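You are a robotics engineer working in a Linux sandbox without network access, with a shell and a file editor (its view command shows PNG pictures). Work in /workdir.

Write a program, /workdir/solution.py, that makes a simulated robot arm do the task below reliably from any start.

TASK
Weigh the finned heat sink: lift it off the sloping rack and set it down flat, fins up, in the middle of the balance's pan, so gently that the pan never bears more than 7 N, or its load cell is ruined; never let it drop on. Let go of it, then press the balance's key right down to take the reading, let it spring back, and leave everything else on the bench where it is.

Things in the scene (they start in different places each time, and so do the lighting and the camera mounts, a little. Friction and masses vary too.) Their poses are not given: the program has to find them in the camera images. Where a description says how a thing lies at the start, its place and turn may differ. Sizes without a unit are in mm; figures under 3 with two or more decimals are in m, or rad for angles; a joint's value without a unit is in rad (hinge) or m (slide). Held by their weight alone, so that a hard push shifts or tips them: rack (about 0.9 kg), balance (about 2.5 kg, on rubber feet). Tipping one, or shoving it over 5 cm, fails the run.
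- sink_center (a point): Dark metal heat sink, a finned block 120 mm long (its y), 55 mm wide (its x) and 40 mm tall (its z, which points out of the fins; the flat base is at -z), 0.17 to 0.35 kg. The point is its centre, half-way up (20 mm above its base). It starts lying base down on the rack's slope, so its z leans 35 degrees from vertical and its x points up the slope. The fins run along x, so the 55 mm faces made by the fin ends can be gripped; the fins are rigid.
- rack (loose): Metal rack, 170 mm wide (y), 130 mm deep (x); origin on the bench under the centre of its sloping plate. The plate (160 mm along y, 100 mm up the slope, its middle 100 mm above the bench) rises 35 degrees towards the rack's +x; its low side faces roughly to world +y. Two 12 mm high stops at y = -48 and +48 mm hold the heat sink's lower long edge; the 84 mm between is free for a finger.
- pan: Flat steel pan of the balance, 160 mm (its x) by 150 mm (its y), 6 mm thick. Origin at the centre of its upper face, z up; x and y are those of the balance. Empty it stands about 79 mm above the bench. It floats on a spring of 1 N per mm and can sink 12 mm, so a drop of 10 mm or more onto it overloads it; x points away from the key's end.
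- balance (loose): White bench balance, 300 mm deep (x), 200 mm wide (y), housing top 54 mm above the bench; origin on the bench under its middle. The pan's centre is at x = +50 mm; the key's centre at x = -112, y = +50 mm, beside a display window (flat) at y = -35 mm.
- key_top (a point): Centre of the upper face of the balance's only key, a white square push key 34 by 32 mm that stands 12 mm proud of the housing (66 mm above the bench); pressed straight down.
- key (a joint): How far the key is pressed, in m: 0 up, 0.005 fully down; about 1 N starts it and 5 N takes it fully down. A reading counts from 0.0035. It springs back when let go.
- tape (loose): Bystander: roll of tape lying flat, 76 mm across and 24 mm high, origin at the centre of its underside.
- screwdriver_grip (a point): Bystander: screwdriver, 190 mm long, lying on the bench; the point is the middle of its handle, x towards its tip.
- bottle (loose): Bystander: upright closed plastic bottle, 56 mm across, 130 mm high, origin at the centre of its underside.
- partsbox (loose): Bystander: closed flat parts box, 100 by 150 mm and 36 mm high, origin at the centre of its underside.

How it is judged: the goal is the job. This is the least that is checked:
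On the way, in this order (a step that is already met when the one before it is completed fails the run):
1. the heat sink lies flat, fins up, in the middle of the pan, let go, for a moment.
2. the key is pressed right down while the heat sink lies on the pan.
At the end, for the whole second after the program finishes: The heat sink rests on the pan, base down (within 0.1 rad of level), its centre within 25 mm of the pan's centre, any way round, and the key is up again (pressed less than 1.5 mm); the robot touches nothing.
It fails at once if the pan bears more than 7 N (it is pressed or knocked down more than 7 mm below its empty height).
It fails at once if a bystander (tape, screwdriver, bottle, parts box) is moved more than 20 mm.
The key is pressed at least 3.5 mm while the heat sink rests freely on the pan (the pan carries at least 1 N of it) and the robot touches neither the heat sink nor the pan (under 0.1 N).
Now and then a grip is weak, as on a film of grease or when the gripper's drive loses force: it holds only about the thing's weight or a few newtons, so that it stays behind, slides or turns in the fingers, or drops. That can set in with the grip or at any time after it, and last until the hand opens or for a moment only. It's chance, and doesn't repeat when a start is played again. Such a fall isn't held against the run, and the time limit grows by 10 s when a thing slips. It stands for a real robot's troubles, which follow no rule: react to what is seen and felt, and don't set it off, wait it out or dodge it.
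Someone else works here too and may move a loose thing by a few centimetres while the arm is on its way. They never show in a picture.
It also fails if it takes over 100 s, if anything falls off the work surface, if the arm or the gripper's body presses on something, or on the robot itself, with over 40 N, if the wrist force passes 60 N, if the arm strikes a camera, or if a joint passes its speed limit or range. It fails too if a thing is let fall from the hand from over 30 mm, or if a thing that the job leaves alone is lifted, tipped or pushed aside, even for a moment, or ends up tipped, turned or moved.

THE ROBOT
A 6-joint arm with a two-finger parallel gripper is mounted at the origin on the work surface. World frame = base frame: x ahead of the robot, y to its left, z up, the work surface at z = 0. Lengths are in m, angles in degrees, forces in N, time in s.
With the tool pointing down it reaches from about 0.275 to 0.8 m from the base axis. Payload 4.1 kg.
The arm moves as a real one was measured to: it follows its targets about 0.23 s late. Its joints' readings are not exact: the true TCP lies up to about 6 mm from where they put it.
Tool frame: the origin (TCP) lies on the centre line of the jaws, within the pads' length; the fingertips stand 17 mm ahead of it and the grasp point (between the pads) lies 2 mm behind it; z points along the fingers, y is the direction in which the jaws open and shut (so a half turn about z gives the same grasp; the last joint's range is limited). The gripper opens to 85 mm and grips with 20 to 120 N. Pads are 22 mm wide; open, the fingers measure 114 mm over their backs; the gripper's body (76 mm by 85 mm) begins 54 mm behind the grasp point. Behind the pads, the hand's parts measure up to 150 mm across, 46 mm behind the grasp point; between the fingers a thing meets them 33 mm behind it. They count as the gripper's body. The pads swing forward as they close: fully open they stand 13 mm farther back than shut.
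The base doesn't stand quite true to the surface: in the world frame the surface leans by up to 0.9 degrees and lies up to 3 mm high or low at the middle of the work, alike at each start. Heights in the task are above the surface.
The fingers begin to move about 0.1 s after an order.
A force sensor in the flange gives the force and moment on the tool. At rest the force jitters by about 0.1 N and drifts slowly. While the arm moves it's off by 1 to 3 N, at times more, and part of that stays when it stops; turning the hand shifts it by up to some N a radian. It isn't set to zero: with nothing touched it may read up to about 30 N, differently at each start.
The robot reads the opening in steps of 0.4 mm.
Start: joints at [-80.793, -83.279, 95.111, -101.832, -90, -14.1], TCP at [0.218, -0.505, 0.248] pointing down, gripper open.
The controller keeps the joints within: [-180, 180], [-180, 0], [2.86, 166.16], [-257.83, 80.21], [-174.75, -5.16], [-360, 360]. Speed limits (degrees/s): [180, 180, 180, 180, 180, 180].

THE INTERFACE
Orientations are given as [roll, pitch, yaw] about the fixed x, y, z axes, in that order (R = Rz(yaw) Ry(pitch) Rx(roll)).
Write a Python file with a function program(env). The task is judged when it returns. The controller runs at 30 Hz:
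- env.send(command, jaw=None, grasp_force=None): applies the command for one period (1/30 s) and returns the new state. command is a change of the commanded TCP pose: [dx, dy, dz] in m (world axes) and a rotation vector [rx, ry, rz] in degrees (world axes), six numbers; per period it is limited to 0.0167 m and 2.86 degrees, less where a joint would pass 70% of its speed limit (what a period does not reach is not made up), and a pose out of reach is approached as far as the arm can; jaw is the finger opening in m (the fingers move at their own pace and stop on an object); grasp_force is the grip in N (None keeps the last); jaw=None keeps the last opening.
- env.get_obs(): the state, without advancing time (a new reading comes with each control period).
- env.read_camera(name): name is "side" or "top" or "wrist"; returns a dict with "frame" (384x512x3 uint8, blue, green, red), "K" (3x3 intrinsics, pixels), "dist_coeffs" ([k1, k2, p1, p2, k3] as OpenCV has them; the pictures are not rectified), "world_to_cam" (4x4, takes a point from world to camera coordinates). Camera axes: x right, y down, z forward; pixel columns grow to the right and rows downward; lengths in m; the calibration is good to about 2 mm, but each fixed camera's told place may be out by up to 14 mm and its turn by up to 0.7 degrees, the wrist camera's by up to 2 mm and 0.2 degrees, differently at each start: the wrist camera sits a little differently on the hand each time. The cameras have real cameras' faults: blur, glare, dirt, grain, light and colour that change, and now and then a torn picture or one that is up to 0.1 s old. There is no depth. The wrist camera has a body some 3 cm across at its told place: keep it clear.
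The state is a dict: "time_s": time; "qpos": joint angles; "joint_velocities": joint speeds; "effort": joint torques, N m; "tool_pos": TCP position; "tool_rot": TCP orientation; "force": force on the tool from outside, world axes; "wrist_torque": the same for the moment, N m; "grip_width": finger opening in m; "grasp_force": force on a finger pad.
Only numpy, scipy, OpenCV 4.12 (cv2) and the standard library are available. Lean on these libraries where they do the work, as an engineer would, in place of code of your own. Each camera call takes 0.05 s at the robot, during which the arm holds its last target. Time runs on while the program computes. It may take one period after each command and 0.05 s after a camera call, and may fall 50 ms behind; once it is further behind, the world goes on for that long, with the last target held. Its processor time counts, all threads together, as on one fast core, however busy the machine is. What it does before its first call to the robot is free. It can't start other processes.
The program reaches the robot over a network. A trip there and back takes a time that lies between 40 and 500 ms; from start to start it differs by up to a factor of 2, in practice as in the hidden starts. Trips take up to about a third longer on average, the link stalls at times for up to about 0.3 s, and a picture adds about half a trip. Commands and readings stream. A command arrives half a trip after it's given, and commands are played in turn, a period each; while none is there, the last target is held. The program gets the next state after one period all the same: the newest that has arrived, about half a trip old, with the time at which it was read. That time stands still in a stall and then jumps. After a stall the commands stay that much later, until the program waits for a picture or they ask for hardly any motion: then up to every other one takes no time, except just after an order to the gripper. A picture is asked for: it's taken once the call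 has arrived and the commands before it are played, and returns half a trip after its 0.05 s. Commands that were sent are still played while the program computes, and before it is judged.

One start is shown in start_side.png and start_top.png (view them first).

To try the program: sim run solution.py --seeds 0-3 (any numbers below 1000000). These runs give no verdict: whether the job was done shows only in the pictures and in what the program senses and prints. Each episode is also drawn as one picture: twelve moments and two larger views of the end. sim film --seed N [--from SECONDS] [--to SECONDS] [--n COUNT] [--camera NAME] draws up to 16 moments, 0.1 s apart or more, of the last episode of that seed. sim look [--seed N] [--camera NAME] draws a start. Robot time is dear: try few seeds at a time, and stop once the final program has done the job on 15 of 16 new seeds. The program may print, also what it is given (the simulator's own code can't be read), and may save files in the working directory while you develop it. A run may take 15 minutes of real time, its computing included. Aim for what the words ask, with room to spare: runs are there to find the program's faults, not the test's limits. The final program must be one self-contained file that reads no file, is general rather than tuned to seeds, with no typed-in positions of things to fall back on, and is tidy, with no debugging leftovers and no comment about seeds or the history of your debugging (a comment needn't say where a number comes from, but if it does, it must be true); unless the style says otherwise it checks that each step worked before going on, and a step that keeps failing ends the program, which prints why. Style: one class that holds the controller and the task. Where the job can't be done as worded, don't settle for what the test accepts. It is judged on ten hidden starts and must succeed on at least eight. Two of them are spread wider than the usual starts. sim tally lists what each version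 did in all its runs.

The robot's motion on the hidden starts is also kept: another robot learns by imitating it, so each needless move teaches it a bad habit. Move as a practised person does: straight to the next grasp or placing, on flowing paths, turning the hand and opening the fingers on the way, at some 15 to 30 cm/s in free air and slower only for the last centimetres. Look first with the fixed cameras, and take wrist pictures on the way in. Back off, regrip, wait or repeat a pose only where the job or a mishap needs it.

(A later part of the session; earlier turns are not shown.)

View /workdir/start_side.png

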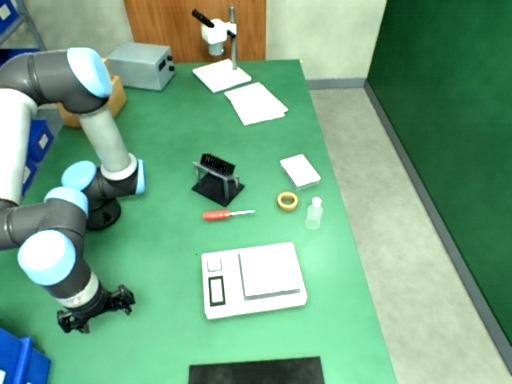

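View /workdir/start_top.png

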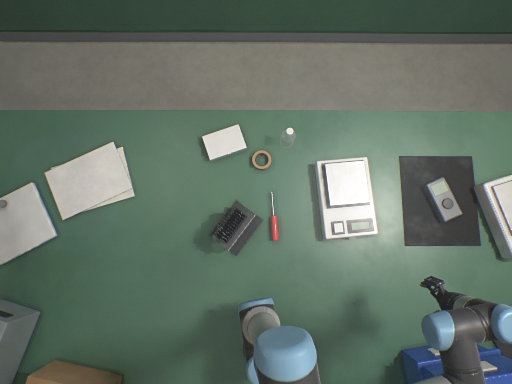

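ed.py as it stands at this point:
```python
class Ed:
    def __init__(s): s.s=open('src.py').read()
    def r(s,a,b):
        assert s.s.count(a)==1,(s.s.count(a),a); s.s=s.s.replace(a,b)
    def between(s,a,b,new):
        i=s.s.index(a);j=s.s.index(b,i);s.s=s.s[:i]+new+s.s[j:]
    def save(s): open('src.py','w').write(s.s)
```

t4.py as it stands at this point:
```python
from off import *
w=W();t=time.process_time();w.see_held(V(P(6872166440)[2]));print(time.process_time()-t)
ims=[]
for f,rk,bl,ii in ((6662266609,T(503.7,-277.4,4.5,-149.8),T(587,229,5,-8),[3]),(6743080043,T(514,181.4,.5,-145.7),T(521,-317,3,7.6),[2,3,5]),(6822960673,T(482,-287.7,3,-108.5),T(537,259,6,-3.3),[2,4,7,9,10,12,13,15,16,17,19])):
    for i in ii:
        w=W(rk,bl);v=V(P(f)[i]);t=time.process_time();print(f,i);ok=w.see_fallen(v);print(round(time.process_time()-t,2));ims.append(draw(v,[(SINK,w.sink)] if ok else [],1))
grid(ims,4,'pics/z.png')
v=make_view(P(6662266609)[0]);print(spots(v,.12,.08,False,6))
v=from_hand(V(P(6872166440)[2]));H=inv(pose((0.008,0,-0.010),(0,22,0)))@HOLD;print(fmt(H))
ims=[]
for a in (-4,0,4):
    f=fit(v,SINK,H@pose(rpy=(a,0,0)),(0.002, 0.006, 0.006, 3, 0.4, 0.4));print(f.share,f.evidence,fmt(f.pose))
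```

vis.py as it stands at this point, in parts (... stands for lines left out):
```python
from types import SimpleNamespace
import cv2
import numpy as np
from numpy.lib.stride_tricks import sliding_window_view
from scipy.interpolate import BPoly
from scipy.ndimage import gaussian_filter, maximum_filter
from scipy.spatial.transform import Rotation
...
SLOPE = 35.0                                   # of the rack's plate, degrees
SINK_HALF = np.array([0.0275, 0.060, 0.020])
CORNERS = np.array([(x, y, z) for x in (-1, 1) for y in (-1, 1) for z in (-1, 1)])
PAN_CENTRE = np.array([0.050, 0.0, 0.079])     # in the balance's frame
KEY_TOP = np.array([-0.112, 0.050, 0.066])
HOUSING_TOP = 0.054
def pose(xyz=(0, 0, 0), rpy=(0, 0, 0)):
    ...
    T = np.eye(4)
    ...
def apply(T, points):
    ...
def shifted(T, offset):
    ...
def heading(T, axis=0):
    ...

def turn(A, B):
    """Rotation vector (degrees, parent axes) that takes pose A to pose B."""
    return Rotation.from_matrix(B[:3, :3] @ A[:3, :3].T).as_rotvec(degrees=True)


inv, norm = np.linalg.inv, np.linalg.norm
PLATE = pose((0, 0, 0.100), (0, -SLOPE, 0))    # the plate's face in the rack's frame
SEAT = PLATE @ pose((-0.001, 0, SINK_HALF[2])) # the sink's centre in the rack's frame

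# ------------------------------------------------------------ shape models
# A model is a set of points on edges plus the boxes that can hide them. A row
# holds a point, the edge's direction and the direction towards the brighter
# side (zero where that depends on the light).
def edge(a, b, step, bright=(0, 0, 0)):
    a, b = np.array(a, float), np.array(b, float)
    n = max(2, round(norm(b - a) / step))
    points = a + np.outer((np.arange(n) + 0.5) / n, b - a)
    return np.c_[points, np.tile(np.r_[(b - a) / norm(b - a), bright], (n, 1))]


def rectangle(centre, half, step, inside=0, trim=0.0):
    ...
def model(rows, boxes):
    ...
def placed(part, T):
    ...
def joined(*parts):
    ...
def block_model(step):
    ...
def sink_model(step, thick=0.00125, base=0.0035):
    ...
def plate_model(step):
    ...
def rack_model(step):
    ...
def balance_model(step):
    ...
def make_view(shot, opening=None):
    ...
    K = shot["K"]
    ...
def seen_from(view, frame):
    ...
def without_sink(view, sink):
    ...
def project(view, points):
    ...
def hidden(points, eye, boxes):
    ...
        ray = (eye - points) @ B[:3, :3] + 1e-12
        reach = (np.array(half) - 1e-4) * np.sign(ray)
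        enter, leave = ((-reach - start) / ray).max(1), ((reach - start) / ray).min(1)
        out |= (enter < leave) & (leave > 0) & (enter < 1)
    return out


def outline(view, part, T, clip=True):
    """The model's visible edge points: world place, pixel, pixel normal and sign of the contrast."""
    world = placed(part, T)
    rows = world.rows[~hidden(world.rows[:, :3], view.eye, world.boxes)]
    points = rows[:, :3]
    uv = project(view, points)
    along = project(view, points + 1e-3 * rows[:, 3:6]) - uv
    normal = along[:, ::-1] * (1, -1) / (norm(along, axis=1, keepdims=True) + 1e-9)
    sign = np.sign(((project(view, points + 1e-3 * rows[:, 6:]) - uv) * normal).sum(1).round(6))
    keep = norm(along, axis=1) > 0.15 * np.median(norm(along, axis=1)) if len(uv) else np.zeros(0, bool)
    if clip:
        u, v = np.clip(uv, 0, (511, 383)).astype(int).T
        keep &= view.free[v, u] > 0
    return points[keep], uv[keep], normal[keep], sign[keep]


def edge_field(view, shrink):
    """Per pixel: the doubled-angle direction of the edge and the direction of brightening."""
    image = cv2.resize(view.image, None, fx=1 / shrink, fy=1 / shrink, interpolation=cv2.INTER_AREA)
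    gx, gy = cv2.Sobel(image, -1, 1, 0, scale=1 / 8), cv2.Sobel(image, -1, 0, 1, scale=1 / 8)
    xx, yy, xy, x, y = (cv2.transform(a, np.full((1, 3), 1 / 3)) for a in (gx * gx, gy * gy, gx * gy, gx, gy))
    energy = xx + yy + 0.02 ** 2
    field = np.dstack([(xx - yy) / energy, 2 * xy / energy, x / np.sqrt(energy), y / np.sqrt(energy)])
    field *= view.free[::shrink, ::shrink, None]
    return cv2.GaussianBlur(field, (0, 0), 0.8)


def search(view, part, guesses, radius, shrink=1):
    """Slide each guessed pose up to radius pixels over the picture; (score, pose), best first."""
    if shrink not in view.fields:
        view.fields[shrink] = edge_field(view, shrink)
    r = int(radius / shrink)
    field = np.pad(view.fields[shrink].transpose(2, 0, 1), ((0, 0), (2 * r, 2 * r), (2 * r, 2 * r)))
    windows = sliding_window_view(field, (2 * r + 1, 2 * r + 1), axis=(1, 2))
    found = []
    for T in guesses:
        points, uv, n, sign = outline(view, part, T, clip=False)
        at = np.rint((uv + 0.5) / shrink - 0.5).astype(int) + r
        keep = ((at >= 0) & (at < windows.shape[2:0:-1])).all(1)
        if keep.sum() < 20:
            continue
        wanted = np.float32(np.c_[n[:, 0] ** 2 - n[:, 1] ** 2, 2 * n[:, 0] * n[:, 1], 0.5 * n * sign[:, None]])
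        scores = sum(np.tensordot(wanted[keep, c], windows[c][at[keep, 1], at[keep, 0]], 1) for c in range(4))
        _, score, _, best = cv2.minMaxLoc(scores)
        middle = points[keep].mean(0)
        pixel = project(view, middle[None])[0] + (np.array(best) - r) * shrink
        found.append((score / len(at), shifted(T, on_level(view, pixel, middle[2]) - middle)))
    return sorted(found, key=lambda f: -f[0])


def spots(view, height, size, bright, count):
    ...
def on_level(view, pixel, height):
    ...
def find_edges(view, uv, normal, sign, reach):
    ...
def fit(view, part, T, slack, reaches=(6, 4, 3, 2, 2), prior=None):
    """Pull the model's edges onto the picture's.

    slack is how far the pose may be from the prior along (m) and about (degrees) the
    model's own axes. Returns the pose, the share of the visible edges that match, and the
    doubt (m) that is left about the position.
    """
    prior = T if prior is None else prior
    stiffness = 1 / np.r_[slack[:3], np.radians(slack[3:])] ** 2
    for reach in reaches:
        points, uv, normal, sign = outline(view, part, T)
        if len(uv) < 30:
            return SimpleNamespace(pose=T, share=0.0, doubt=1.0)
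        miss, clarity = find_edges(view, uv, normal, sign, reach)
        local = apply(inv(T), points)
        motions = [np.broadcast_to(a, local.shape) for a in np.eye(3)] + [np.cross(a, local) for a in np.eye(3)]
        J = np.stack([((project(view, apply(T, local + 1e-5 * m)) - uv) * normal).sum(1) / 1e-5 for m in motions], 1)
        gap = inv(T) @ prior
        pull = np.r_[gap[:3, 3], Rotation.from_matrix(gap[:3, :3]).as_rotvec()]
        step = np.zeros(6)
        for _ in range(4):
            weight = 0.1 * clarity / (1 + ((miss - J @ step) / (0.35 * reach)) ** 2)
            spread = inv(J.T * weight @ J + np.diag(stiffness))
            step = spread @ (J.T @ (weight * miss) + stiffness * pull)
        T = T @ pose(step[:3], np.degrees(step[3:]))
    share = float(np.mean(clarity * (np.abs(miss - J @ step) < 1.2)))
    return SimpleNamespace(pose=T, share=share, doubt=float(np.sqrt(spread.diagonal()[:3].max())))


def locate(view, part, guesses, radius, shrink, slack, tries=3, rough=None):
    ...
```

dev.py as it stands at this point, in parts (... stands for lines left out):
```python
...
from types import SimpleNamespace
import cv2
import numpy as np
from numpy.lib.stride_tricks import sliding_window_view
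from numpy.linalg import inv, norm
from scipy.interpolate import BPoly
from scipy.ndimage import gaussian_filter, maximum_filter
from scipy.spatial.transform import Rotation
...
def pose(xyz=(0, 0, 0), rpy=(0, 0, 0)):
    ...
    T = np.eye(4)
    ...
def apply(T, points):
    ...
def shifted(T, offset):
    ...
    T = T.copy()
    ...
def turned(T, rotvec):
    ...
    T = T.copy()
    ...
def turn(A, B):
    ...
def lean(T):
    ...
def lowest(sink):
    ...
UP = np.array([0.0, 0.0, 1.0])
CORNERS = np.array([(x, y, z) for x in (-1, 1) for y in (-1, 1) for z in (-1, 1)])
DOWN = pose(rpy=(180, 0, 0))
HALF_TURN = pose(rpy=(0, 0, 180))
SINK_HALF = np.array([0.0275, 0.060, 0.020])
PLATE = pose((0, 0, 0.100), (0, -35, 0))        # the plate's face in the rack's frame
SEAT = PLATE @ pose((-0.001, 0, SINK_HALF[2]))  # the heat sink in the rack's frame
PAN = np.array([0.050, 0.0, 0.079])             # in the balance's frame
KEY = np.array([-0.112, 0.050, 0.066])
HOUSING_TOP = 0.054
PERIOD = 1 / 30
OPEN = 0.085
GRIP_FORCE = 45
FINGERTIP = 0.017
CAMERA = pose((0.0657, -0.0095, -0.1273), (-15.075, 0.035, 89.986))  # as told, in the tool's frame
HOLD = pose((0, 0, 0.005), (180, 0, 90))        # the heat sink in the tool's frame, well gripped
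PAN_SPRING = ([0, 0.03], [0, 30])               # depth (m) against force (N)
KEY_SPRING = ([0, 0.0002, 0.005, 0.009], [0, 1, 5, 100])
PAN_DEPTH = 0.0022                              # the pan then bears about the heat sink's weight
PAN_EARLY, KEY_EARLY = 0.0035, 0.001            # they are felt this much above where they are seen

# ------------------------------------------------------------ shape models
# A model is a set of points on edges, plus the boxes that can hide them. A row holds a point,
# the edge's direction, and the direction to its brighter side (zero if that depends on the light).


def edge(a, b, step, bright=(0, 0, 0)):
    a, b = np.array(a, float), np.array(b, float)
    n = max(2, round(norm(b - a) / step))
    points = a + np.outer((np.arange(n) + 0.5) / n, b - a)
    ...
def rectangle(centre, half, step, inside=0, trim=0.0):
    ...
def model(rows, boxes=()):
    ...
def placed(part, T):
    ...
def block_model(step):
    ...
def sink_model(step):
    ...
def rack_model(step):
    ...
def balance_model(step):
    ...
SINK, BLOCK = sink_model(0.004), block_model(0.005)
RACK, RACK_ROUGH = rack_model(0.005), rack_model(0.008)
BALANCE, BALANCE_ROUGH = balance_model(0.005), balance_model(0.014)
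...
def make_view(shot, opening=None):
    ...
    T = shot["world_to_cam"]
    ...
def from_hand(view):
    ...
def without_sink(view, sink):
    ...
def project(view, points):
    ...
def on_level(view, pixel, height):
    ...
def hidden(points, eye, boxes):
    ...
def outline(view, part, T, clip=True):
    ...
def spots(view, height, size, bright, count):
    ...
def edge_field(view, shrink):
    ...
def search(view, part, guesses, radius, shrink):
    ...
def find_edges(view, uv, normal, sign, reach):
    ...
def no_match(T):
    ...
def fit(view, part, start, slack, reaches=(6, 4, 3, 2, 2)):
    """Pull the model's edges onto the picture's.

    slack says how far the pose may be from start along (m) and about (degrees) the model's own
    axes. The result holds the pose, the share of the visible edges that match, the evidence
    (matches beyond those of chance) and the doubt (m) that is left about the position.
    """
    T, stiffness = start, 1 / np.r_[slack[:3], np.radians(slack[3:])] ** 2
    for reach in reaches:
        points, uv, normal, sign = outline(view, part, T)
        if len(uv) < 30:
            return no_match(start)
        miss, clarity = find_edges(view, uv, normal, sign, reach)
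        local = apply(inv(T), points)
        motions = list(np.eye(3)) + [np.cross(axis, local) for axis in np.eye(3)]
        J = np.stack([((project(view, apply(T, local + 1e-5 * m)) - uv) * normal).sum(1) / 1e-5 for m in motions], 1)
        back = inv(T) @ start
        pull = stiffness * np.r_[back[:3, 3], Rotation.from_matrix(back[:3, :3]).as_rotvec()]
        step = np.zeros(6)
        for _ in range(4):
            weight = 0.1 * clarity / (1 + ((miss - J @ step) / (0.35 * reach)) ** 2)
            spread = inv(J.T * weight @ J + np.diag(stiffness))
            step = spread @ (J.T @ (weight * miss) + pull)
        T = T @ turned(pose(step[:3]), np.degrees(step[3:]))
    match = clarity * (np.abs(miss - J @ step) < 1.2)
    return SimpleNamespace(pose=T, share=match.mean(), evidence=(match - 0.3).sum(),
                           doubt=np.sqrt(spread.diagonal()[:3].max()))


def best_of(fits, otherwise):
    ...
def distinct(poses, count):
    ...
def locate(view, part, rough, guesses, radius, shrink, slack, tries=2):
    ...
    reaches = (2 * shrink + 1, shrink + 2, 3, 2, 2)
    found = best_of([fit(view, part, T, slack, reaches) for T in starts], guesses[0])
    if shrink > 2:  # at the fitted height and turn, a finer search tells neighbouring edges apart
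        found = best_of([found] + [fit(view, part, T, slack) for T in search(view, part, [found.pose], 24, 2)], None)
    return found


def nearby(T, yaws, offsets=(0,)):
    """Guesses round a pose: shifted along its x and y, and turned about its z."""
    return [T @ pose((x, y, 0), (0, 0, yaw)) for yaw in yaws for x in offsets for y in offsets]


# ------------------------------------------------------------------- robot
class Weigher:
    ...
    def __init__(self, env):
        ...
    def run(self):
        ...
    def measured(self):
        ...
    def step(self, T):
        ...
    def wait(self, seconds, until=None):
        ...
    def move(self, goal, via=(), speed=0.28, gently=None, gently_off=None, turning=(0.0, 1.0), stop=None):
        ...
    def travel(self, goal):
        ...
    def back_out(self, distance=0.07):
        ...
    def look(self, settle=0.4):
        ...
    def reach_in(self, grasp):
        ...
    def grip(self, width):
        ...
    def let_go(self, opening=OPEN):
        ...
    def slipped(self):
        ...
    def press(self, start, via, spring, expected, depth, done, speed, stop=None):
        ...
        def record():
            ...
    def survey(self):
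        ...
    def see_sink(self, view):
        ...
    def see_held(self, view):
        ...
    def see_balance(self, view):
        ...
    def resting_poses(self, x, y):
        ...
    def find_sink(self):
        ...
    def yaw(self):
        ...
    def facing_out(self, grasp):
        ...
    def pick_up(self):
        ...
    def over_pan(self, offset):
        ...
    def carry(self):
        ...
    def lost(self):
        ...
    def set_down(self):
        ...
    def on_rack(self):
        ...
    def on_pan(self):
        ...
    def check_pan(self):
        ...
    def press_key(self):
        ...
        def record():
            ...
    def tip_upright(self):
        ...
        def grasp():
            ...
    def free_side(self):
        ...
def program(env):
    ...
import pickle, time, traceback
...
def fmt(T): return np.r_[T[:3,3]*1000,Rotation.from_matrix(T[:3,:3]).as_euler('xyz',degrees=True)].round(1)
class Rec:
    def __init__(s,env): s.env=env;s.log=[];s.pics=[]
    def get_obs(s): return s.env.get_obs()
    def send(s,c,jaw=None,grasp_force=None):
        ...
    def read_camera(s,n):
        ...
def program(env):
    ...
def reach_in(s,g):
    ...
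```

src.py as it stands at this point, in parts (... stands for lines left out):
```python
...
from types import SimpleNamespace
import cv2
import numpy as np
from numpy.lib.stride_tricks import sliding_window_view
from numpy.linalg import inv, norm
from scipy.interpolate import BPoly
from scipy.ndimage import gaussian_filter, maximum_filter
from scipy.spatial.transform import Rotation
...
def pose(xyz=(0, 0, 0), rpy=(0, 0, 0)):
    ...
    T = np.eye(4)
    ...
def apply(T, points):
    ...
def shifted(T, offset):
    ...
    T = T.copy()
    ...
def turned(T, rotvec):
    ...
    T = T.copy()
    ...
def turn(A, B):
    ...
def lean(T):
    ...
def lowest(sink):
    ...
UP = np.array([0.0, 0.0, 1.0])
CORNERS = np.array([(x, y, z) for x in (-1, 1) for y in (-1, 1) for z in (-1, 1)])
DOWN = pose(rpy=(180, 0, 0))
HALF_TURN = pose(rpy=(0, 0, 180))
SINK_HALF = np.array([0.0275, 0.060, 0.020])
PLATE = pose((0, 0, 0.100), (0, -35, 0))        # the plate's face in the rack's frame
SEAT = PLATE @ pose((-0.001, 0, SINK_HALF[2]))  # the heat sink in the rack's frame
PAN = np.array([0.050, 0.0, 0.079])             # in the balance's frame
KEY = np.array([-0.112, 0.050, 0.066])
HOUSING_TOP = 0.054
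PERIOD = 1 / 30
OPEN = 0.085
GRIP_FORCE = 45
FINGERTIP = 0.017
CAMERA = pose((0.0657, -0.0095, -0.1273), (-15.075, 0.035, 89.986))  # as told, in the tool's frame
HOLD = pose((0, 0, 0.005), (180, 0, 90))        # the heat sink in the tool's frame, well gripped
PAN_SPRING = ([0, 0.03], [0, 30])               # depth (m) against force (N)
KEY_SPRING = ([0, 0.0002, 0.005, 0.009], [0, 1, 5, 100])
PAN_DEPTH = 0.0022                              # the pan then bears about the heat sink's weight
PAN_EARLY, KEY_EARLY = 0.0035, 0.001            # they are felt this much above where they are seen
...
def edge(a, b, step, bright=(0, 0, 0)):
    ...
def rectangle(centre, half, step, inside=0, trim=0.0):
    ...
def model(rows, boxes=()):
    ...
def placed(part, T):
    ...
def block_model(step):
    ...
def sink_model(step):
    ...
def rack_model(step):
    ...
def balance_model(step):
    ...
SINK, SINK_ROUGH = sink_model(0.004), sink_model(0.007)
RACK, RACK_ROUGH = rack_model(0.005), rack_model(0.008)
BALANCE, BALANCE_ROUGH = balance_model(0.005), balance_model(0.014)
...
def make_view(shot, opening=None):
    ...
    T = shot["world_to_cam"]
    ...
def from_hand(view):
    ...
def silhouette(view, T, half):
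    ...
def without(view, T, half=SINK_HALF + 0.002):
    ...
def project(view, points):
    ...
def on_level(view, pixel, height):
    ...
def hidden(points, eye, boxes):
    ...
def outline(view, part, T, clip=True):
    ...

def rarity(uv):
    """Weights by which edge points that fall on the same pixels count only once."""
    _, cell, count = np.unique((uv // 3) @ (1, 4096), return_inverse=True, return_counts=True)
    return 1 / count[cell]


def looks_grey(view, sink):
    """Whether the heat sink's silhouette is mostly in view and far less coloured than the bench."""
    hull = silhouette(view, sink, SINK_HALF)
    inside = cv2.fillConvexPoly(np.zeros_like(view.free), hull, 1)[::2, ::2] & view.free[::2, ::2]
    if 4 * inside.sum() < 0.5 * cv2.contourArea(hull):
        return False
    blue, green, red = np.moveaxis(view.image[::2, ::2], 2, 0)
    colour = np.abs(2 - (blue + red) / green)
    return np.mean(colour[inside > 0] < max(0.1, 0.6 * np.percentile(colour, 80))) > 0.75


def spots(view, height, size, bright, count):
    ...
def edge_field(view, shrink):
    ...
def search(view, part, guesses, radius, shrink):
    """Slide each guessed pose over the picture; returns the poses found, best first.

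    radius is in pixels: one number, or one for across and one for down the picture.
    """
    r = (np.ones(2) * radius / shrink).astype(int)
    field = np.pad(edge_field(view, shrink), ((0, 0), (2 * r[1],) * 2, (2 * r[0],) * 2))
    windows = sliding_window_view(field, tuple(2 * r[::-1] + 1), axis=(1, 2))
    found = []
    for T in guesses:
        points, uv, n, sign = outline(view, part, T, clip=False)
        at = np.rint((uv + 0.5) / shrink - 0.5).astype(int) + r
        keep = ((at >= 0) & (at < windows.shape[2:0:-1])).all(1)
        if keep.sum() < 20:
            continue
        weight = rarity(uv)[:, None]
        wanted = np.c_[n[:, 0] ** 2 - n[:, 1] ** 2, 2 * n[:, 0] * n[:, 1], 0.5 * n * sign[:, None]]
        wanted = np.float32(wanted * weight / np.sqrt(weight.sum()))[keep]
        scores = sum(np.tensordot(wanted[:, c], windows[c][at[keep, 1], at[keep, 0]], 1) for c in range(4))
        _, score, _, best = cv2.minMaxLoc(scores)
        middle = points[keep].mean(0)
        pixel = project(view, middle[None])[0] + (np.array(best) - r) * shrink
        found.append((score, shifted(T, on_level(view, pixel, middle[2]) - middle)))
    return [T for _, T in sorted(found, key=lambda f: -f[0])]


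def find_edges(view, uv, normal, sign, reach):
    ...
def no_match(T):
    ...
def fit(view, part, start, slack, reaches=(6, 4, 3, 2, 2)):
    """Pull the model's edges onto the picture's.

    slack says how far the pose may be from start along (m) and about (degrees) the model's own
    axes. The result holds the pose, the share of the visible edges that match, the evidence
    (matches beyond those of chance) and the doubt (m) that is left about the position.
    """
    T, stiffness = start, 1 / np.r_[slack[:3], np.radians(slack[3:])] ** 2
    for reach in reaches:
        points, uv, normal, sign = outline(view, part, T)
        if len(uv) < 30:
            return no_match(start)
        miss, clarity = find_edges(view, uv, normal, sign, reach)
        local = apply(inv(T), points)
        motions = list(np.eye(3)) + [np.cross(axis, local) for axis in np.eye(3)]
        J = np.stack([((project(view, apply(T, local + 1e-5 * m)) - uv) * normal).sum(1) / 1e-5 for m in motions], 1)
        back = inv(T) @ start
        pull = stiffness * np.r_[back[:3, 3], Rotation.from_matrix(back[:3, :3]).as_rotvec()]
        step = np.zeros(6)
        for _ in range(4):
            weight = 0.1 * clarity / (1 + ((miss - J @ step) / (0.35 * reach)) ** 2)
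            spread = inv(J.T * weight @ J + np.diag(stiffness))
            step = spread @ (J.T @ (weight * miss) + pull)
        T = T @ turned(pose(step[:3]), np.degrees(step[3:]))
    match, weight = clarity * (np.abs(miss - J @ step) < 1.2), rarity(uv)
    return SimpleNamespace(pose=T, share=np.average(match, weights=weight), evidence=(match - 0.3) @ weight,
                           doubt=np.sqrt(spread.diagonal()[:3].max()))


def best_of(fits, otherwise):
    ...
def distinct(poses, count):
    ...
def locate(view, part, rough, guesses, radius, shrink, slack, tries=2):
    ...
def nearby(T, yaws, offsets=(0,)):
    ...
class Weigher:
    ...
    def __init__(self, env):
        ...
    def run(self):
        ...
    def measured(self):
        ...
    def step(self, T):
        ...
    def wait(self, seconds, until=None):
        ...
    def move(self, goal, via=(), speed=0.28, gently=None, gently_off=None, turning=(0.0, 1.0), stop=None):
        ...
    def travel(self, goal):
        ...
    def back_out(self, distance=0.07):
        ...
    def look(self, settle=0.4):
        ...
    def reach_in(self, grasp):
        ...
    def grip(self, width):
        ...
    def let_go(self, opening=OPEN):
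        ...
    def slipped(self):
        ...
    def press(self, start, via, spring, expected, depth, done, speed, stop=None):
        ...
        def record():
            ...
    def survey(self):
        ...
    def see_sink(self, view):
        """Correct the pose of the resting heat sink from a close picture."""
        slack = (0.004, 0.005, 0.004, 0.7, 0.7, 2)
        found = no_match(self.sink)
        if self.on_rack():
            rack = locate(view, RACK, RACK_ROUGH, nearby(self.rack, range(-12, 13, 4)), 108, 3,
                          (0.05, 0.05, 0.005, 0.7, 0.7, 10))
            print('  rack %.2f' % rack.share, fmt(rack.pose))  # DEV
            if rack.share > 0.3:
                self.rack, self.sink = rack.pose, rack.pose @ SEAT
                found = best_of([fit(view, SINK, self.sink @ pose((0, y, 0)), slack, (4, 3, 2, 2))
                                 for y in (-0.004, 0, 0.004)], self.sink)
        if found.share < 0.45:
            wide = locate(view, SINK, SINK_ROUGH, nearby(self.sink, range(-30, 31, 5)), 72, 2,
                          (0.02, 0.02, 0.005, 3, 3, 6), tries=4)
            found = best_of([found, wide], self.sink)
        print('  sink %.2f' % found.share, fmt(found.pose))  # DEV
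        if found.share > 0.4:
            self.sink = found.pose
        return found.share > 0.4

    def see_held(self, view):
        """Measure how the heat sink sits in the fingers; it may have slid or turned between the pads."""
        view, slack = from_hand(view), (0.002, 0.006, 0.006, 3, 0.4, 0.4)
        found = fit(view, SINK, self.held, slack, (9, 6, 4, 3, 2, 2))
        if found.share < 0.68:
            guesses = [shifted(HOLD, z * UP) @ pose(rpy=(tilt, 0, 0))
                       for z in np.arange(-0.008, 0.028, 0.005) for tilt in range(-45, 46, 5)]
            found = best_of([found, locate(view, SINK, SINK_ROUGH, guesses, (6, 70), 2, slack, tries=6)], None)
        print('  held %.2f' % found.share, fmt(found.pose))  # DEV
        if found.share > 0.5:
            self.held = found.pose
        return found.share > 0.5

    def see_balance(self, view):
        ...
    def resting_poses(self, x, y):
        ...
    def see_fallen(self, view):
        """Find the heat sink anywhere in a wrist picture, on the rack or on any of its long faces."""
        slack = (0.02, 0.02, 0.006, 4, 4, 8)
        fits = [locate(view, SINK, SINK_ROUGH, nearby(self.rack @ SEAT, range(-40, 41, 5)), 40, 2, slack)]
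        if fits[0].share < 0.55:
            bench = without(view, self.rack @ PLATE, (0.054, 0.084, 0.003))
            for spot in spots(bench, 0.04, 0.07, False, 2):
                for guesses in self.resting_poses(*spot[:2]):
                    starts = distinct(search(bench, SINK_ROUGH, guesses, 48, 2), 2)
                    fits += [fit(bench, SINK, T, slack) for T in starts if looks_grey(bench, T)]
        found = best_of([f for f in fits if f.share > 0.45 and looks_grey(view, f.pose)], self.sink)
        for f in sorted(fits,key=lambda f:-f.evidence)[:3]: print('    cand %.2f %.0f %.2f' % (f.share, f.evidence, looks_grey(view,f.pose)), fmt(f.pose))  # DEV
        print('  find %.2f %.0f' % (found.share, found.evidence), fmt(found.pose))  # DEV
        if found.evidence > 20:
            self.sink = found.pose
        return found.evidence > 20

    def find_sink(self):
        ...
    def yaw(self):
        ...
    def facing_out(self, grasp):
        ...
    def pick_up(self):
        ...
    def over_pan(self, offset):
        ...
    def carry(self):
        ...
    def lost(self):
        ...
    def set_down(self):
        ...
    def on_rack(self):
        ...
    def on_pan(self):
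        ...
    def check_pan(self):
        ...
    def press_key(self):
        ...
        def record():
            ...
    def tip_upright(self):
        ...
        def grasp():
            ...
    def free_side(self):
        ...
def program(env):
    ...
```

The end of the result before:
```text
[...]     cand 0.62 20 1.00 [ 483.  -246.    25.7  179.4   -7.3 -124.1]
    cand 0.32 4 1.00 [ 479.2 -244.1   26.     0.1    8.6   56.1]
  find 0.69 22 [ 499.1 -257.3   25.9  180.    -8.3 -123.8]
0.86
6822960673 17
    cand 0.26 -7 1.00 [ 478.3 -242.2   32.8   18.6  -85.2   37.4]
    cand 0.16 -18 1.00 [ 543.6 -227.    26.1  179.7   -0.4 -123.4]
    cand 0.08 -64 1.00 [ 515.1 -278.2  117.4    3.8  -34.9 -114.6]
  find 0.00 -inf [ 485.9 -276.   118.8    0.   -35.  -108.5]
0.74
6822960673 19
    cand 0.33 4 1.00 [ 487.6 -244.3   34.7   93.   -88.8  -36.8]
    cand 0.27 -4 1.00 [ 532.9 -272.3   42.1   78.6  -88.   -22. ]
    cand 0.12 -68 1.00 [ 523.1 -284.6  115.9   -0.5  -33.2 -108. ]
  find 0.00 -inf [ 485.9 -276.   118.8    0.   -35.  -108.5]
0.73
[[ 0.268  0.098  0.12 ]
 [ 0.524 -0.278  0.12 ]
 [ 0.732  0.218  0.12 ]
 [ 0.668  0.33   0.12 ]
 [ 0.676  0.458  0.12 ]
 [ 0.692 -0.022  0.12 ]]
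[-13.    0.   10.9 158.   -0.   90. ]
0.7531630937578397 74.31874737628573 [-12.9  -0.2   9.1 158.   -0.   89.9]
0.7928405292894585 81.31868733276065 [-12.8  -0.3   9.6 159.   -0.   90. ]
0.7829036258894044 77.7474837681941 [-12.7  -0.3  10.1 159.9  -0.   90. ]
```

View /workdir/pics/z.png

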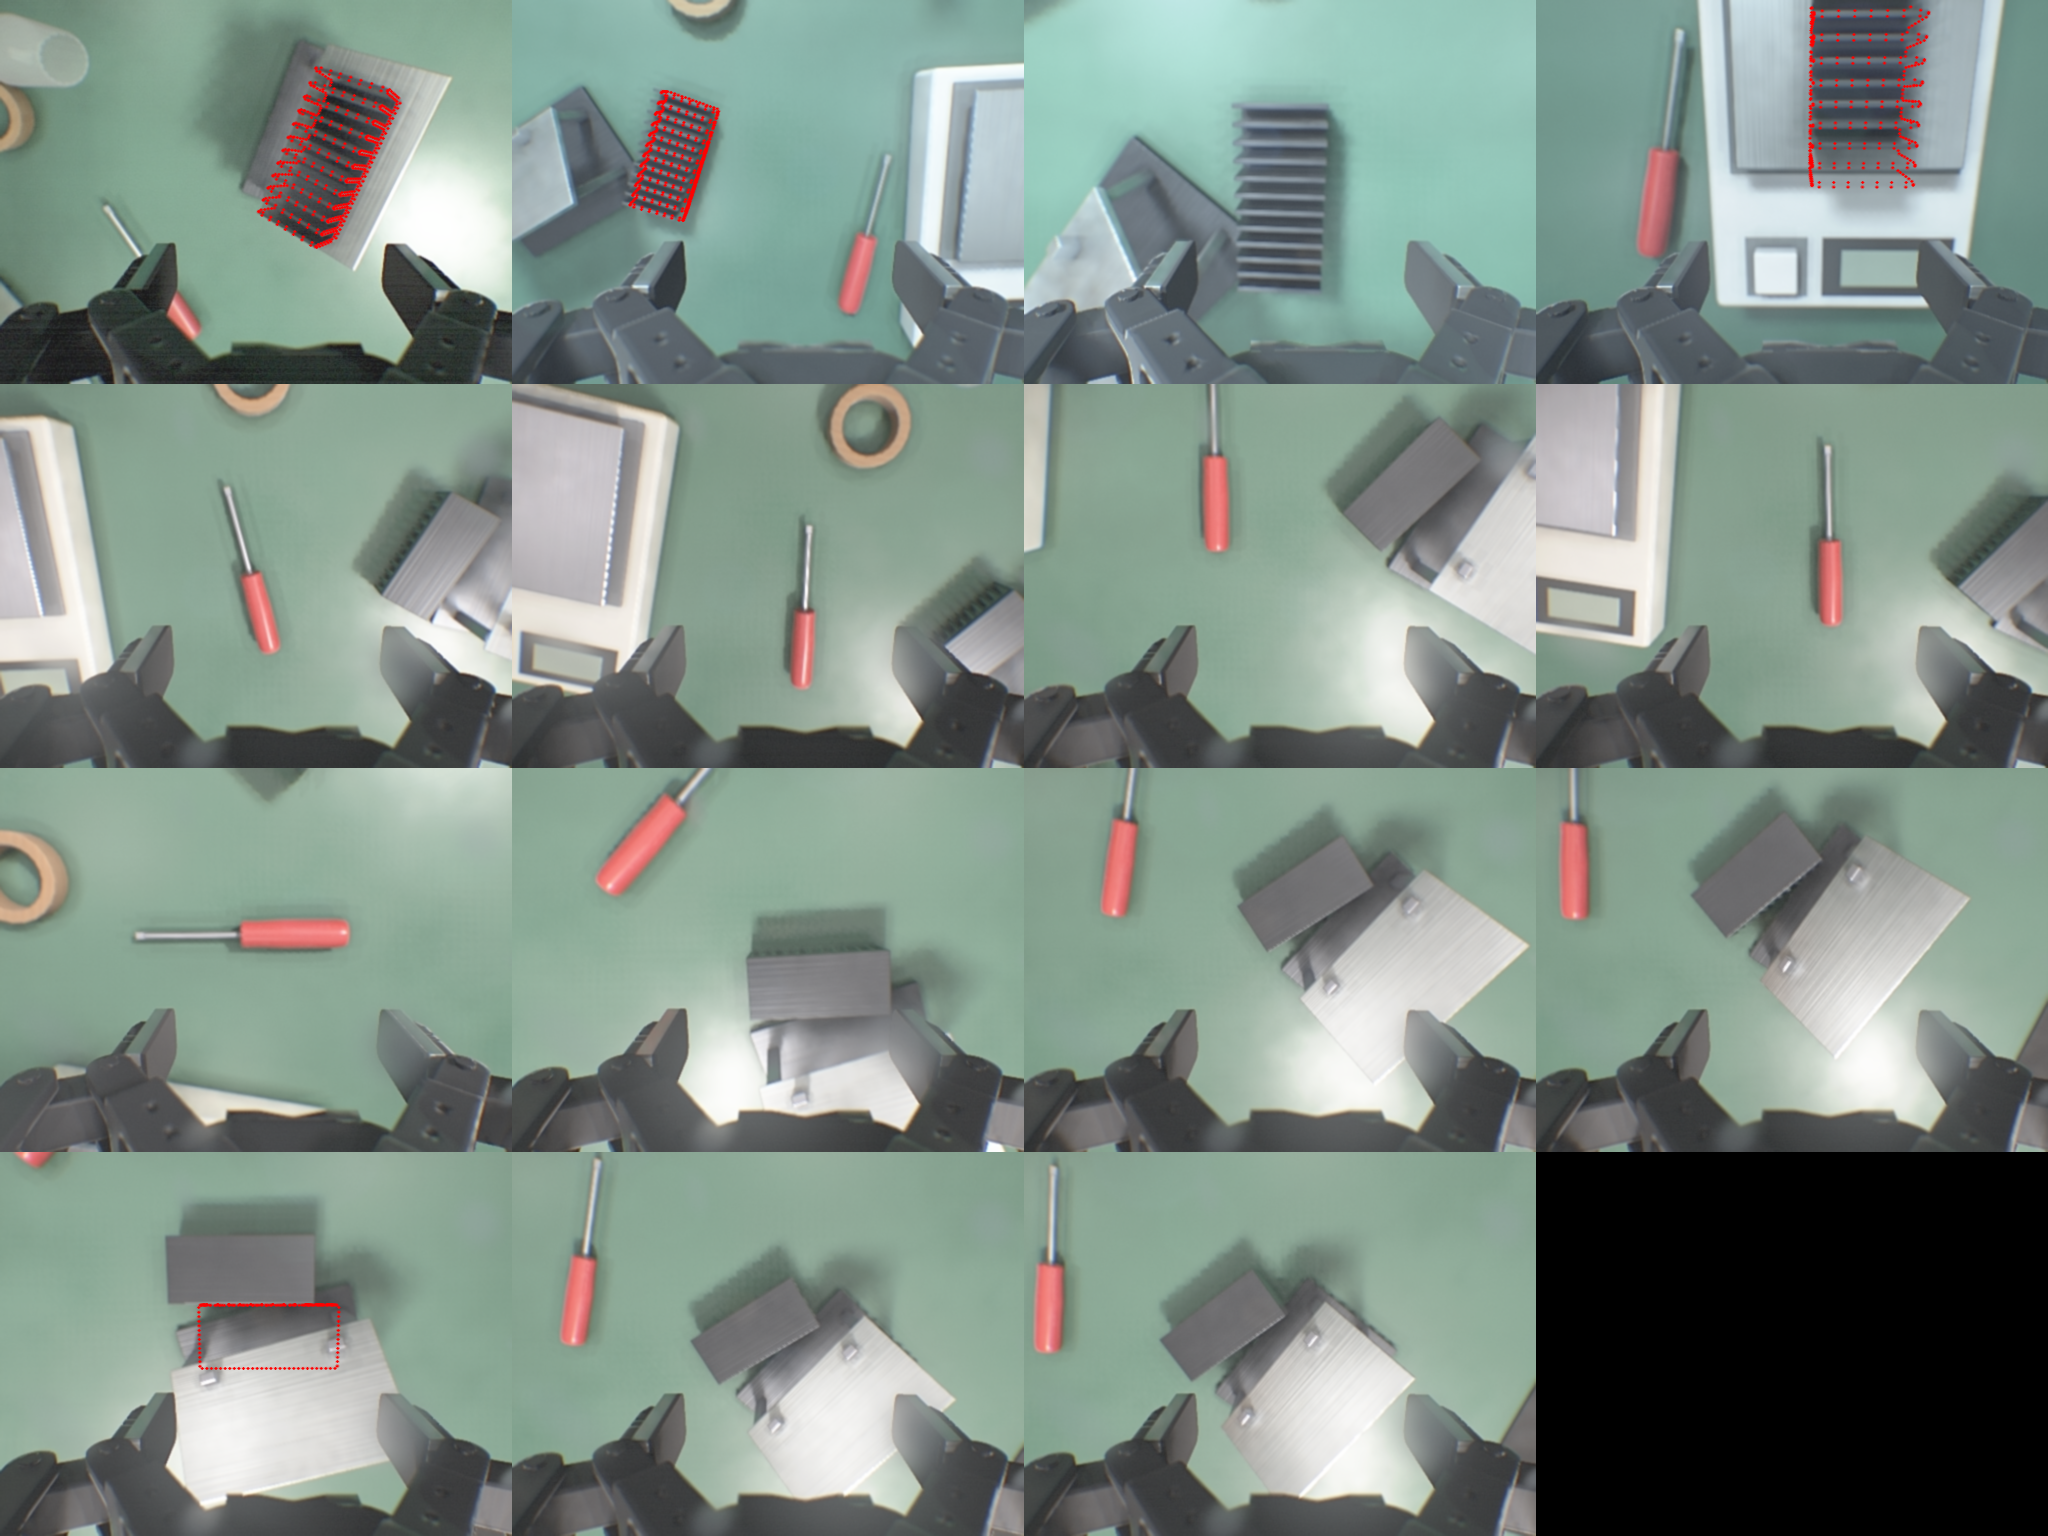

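```bash
cd /workdir; python3 - <<'E'
from ed import Ed
e=Ed()
e.r("np.r_[(b - a) / norm(b - a), bright]","np.r_[(b - a) / n, bright]")
e.r("""the edge's direction, and the direction to its brighter side (zero if that depends on the light).""","""the step along the edge, and the direction to its brighter side (zero if the light decides).""")
e.between("def outline(","def looks_grey",'''def outline(view, part, T, clip=True):
    """The model's visible edge points: place, pixel, pixel normal, sign of the contrast and weight.

    Points weigh less where their edge is foreshortened or shares its pixels with others.
    """
    world = placed(part, T)
    rows = world.rows[~hidden(world.rows[:, :3], view.eye, world.boxes)]
    points = rows[:, :3]
    uv = project(view, points)
    along = project(view, points + rows[:, 3:6]) - uv
    length = norm(along, axis=1) + 1e-9
    normal = along[:, ::-1] * (1, -1) / length[:, None]
    sign = np.sign(((project(view, points + 1e-3 * rows[:, 6:]) - uv) * normal).sum(1).round(6))
    _, cell, count = np.unique((uv // 3) @ (1, 4096), return_inverse=True, return_counts=True)
    weight = np.minimum(1, length / np.percentile(length, 70)) / count[cell]
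    keep = length > 0.1 * np.median(length)
    if clip:
        u, v = np.clip(uv, 0, np.array(view.free.shape[::-1]) - 1).astype(int).T
        keep &= view.free[v, u] > 0
    return points[keep], uv[keep], normal[keep], sign[keep], weight[keep]


''')
e.r("points, uv, n, sign = outline","points, uv, n, sign, weight = outline")
e.r("        weight = rarity(uv)[:, None]\n","")
e.r("wanted * weight / np.sqrt","wanted * weight[:, None] / np.sqrt")
e.r("points, uv, normal, sign = outline","points, uv, normal, sign, weight = outline")
e.r("""            weight = 0.1 * clarity / (1 + ((miss - J @ step) / (0.35 * reach)) ** 2)
            spread = inv(J.T * weight @ J + np.diag(stiffness))
            step = spread @ (J.T @ (weight * miss) + pull)""","""            trust = 0.1 * clarity / (1 + ((miss - J @ step) / (0.35 * reach)) ** 2)
            spread = inv(J.T * trust @ J + np.diag(stiffness))
            step = spread @ (J.T @ (trust * miss) + pull)""")
e.r("match, weight = clarity * (np.abs(miss - J @ step) < 1.2), rarity(uv)","match = clarity * (np.abs(miss - J @ step) < 1.2)")
e.r("def nearby(",'''def hop_fins(view, found, slack):
    """A fit of the heat sink can be a fin or a few degrees out: try its neighbours while they fit better."""
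    hops = [T for s in (-1, 1) for T in (pose((0, s * FIN_PITCH, 0)), pose(rpy=(3 * s, 0, 0)))]
    for _ in range(4):
        best = best_of([fit(view, SINK, found.pose @ hop, slack) for hop in hops], None)
        if best.evidence <= found.evidence + 1:
            break
        found = best
    return found


def nearby(''')
e.r("PLATE = pose(","FIN_PITCH = 0.0107\nPLATE = pose(")
e.r("""            wide = locate(view, SINK, SINK_ROUGH, nearby(self.sink, range(-30, 31, 5)), 72, 2,
                          (0.02, 0.02, 0.005, 3, 3, 6), tries=4)
            found = best_of([found, wide], self.sink)""","""            slack = (0.02, 0.02, 0.006, 4, 4, 6)
            wide = locate(view, SINK, SINK_ROUGH, nearby(self.sink, range(-30, 31, 5)), 72, 2, slack, tries=4)
            found = hop_fins(view, best_of([found, wide, fit(view, SINK, self.sink, slack)], None), slack)""")
e.r("(6, 70), 2, slack, tries=6)], None)\n","(6, 70), 2, slack, tries=6)], None)\n            found = hop_fins(view, found, slack)\n")
e.r("""        found = best_of([f for f in fits if f.share > 0.45 and""","""            fits = [hop_fins(bench, f, slack) for f in sorted(fits, key=lambda f: -f.evidence)[:3]]
        found = best_of([f for f in fits if f.share > 0.45 and""")
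e.r("guesses, 48, 2), 2)","guesses, 60, 2), 2)")
e.save()
E
OMP_NUM_THREADS=1 python3 t4.py
```

View /workdir/pics/z.png

```text
  held 0.58 [  7.1  -0.3  17.3 159.1  -0.   89.9]
0.686702177
6662266609 3
    cand 0.61 77 1.00 [ 512.3 -265.7  122.1    1.   -36.  -151. ]
  find 0.61 77 [ 512.3 -265.7  122.1    1.   -36.  -151. ]
0.12
6743080043 2
    cand 0.79 95 1.00 [551.   42.   27.    6.3   2.3  76.7]
    cand 0.66 78 1.00 [ 556.6   45.4   27.7 -114.1  -88.1 -170.7]
    cand 0.69 77 1.00 [ 555.1   37.8   29.5 -159.8  -84.8 -125.2]
  find 0.79 95 [551.   42.   27.    6.3   2.3  76.7]
2.74
6743080043 3
    cand 0.47 35 0.00 [ 542.7   29.5   27.7 -145.3   87.6  -68.9]
    cand 0.42 28 1.00 [ 550.3   58.4   28.7 -126.   -88.6 -158.4]
    cand 0.36 12 1.00 [546.6  47.6  21.2  -6.2   0.9  75.2]
  find 0.00 -inf [ 524.2  188.3  116.3    0.   -35.  -145.7]
1.91
6743080043 5
    cand 0.69 36 1.00 [ 513.1 -299.    67.6  179.5    0.4 -172.5]
    cand 0.56 22 1.00 [ 538.1 -353.3   15.7 -171.8   -0.8 -172.4]
    cand 0.56 22 1.00 [ 521.7 -304.4  102.2 -179.7    0.  -172.4]
  find 0.69 36 [ 513.1 -299.    67.6  179.5    0.4 -172.5]
3.04
6822960673 2
    cand 0.27 -1 0.00 [ 502.2 -242.1  119.4   18.4  -33.5 -135.9]
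    cand 0.21 -10 1.00 [ 435.4 -202.9   26.6    2.7  -85.9   48.2]
    cand 0.16 -23 1.00 [ 512.5 -218.9   26.7    2.5    1.   143.8]
  find 0.00 -inf [ 485.9 -276.   118.8    0.   -35.  -108.5]
1.83
6822960673 4
    cand 0.00 -inf 0.00 [ 520.9 -224.9  118.8   19.3  -29.8 -143.7]
  find 0.00 -inf [ 485.9 -276.   118.8    0.   -35.  -108.5]
0.94
6822960673 7
    cand 0.65 20 1.00 [ 482.6 -254.2   25.7  174.9  -18.3 -124. ]
    cand 0.32 2 1.00 [ 488.7 -253.1   36.3  -55.6  -83.8  113.5]
    cand 0.29 -1 1.00 [ 478.1 -245.6   37.   -47.8  -84.2  105.6]
  find 0.65 20 [ 482.6 -254.2   25.7  174.9  -18.3 -124. ]
2.08
6822960673 9
    cand 0.23 -1 0.00 [ 482.3 -237.6  118.2   15.2  -31.  -137.1]
  find 0.00 -inf [ 485.9 -276.   118.8    0.   -35.  -108.5]
2.07
6822960673 10
    cand 0.00 -inf 0.00 [ 485.9 -276.   118.8   24.2  -26.1 -154.2]
  find 0.00 -inf [ 485.9 -276.   118.8    0.   -35.  -108.5]
1.13
6822960673 12
    cand 0.20 -2 0.00 [ 496.1 -253.4  122.    19.6  -29.3 -144.2]
    cand 0.25 -8 1.00 [ 460.9 -205.7   24.5   89.5  -85.7   60.9]
  find 0.00 -inf [ 485.9 -276.   118.8    0.   -35.  -108.5]
1.64
6822960673 13
    cand 0.61 11 1.00 [ 492.6 -254.4   26.1  177.1  -11.2 -123.5]
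    cand 0.29 -1 1.00 [ 489.  -245.6   37.7  -51.3  -88.   108.3]
    cand 0.29 -1 1.00 [ 488.1 -246.2   33.1  -61.7  -87.5  118.8]
  find 0.61 11 [ 492.6 -254.4   26.1  177.1  -11.2 -123.5]
1.85
6822960673 15
    cand 0.49 16 1.00 [ 513.3 -192.4   26.5  179.9   -0.4 -123.4]
    cand 0.01 -6 1.00 [ 455.3 -290.2  121.3    3.3  -35.5 -109.2]
  find 0.49 16 [ 513.3 -192.4   26.5  179.9   -0.4 -123.4]
1.27
6822960673 16
    cand 0.58 9 1.00 [ 498.  -256.7   25.8  179.9   -8.7 -123.8]
    cand 0.56 9 1.00 [ 483.6 -247.    26.   179.9   -8.7 -123.8]
    cand 0.29 -1 1.00 [ 492.7 -245.2   43.5   47.9  -88.5    8.1]
  find 0.58 9 [ 498.  -256.7   25.8  179.9   -8.7 -123.8]
2.13
6822960673 17
    cand 0.54 18 1.00 [ 508.7 -195.3   20.8  176.    -6.7 -123.8]
    cand 0.49 16 1.00 [ 511.1 -196.1   28.  -175.1   -5.7 -123.9]
    cand 0.38 7 1.00 [ 500.  -258.2   33.3   16.8  -87.8   38.6]
  find 0.54 18 [ 508.7 -195.3   20.8  176.    -6.7 -123.8]
1.81
6822960673 19
    cand 0.51 18 1.00 [ 509.4 -192.5   21.   179.1   -1.5 -123.5]
    cand 0.15 -4 1.00 [ 479.3 -256.1  119.5   20.2  -27.3 -151.4]
  find 0.51 18 [ 509.4 -192.5   21.   179.1   -1.5 -123.5]
1.3
[[ 0.268  0.098  0.12 ]
 [ 0.524 -0.278  0.12 ]
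 [ 0.732  0.218  0.12 ]
 [ 0.668  0.33   0.12 ]
 [ 0.676  0.458  0.12 ]
 [ 0.692 -0.022  0.12 ]]
[-13.    0.   10.9 158.   -0.   90. ]
0.735104261657709 46.08315257627003 [-12.9  -0.2   9.2 158.2  -0.   89.9]
0.7381954657542009 46.80721594050664 [-12.8  -0.3   9.6 159.   -0.   90. ]
0.7172203453487819 44.697815394679665 [-12.7  -0.3  10.  159.8  -0.   90. ]
```

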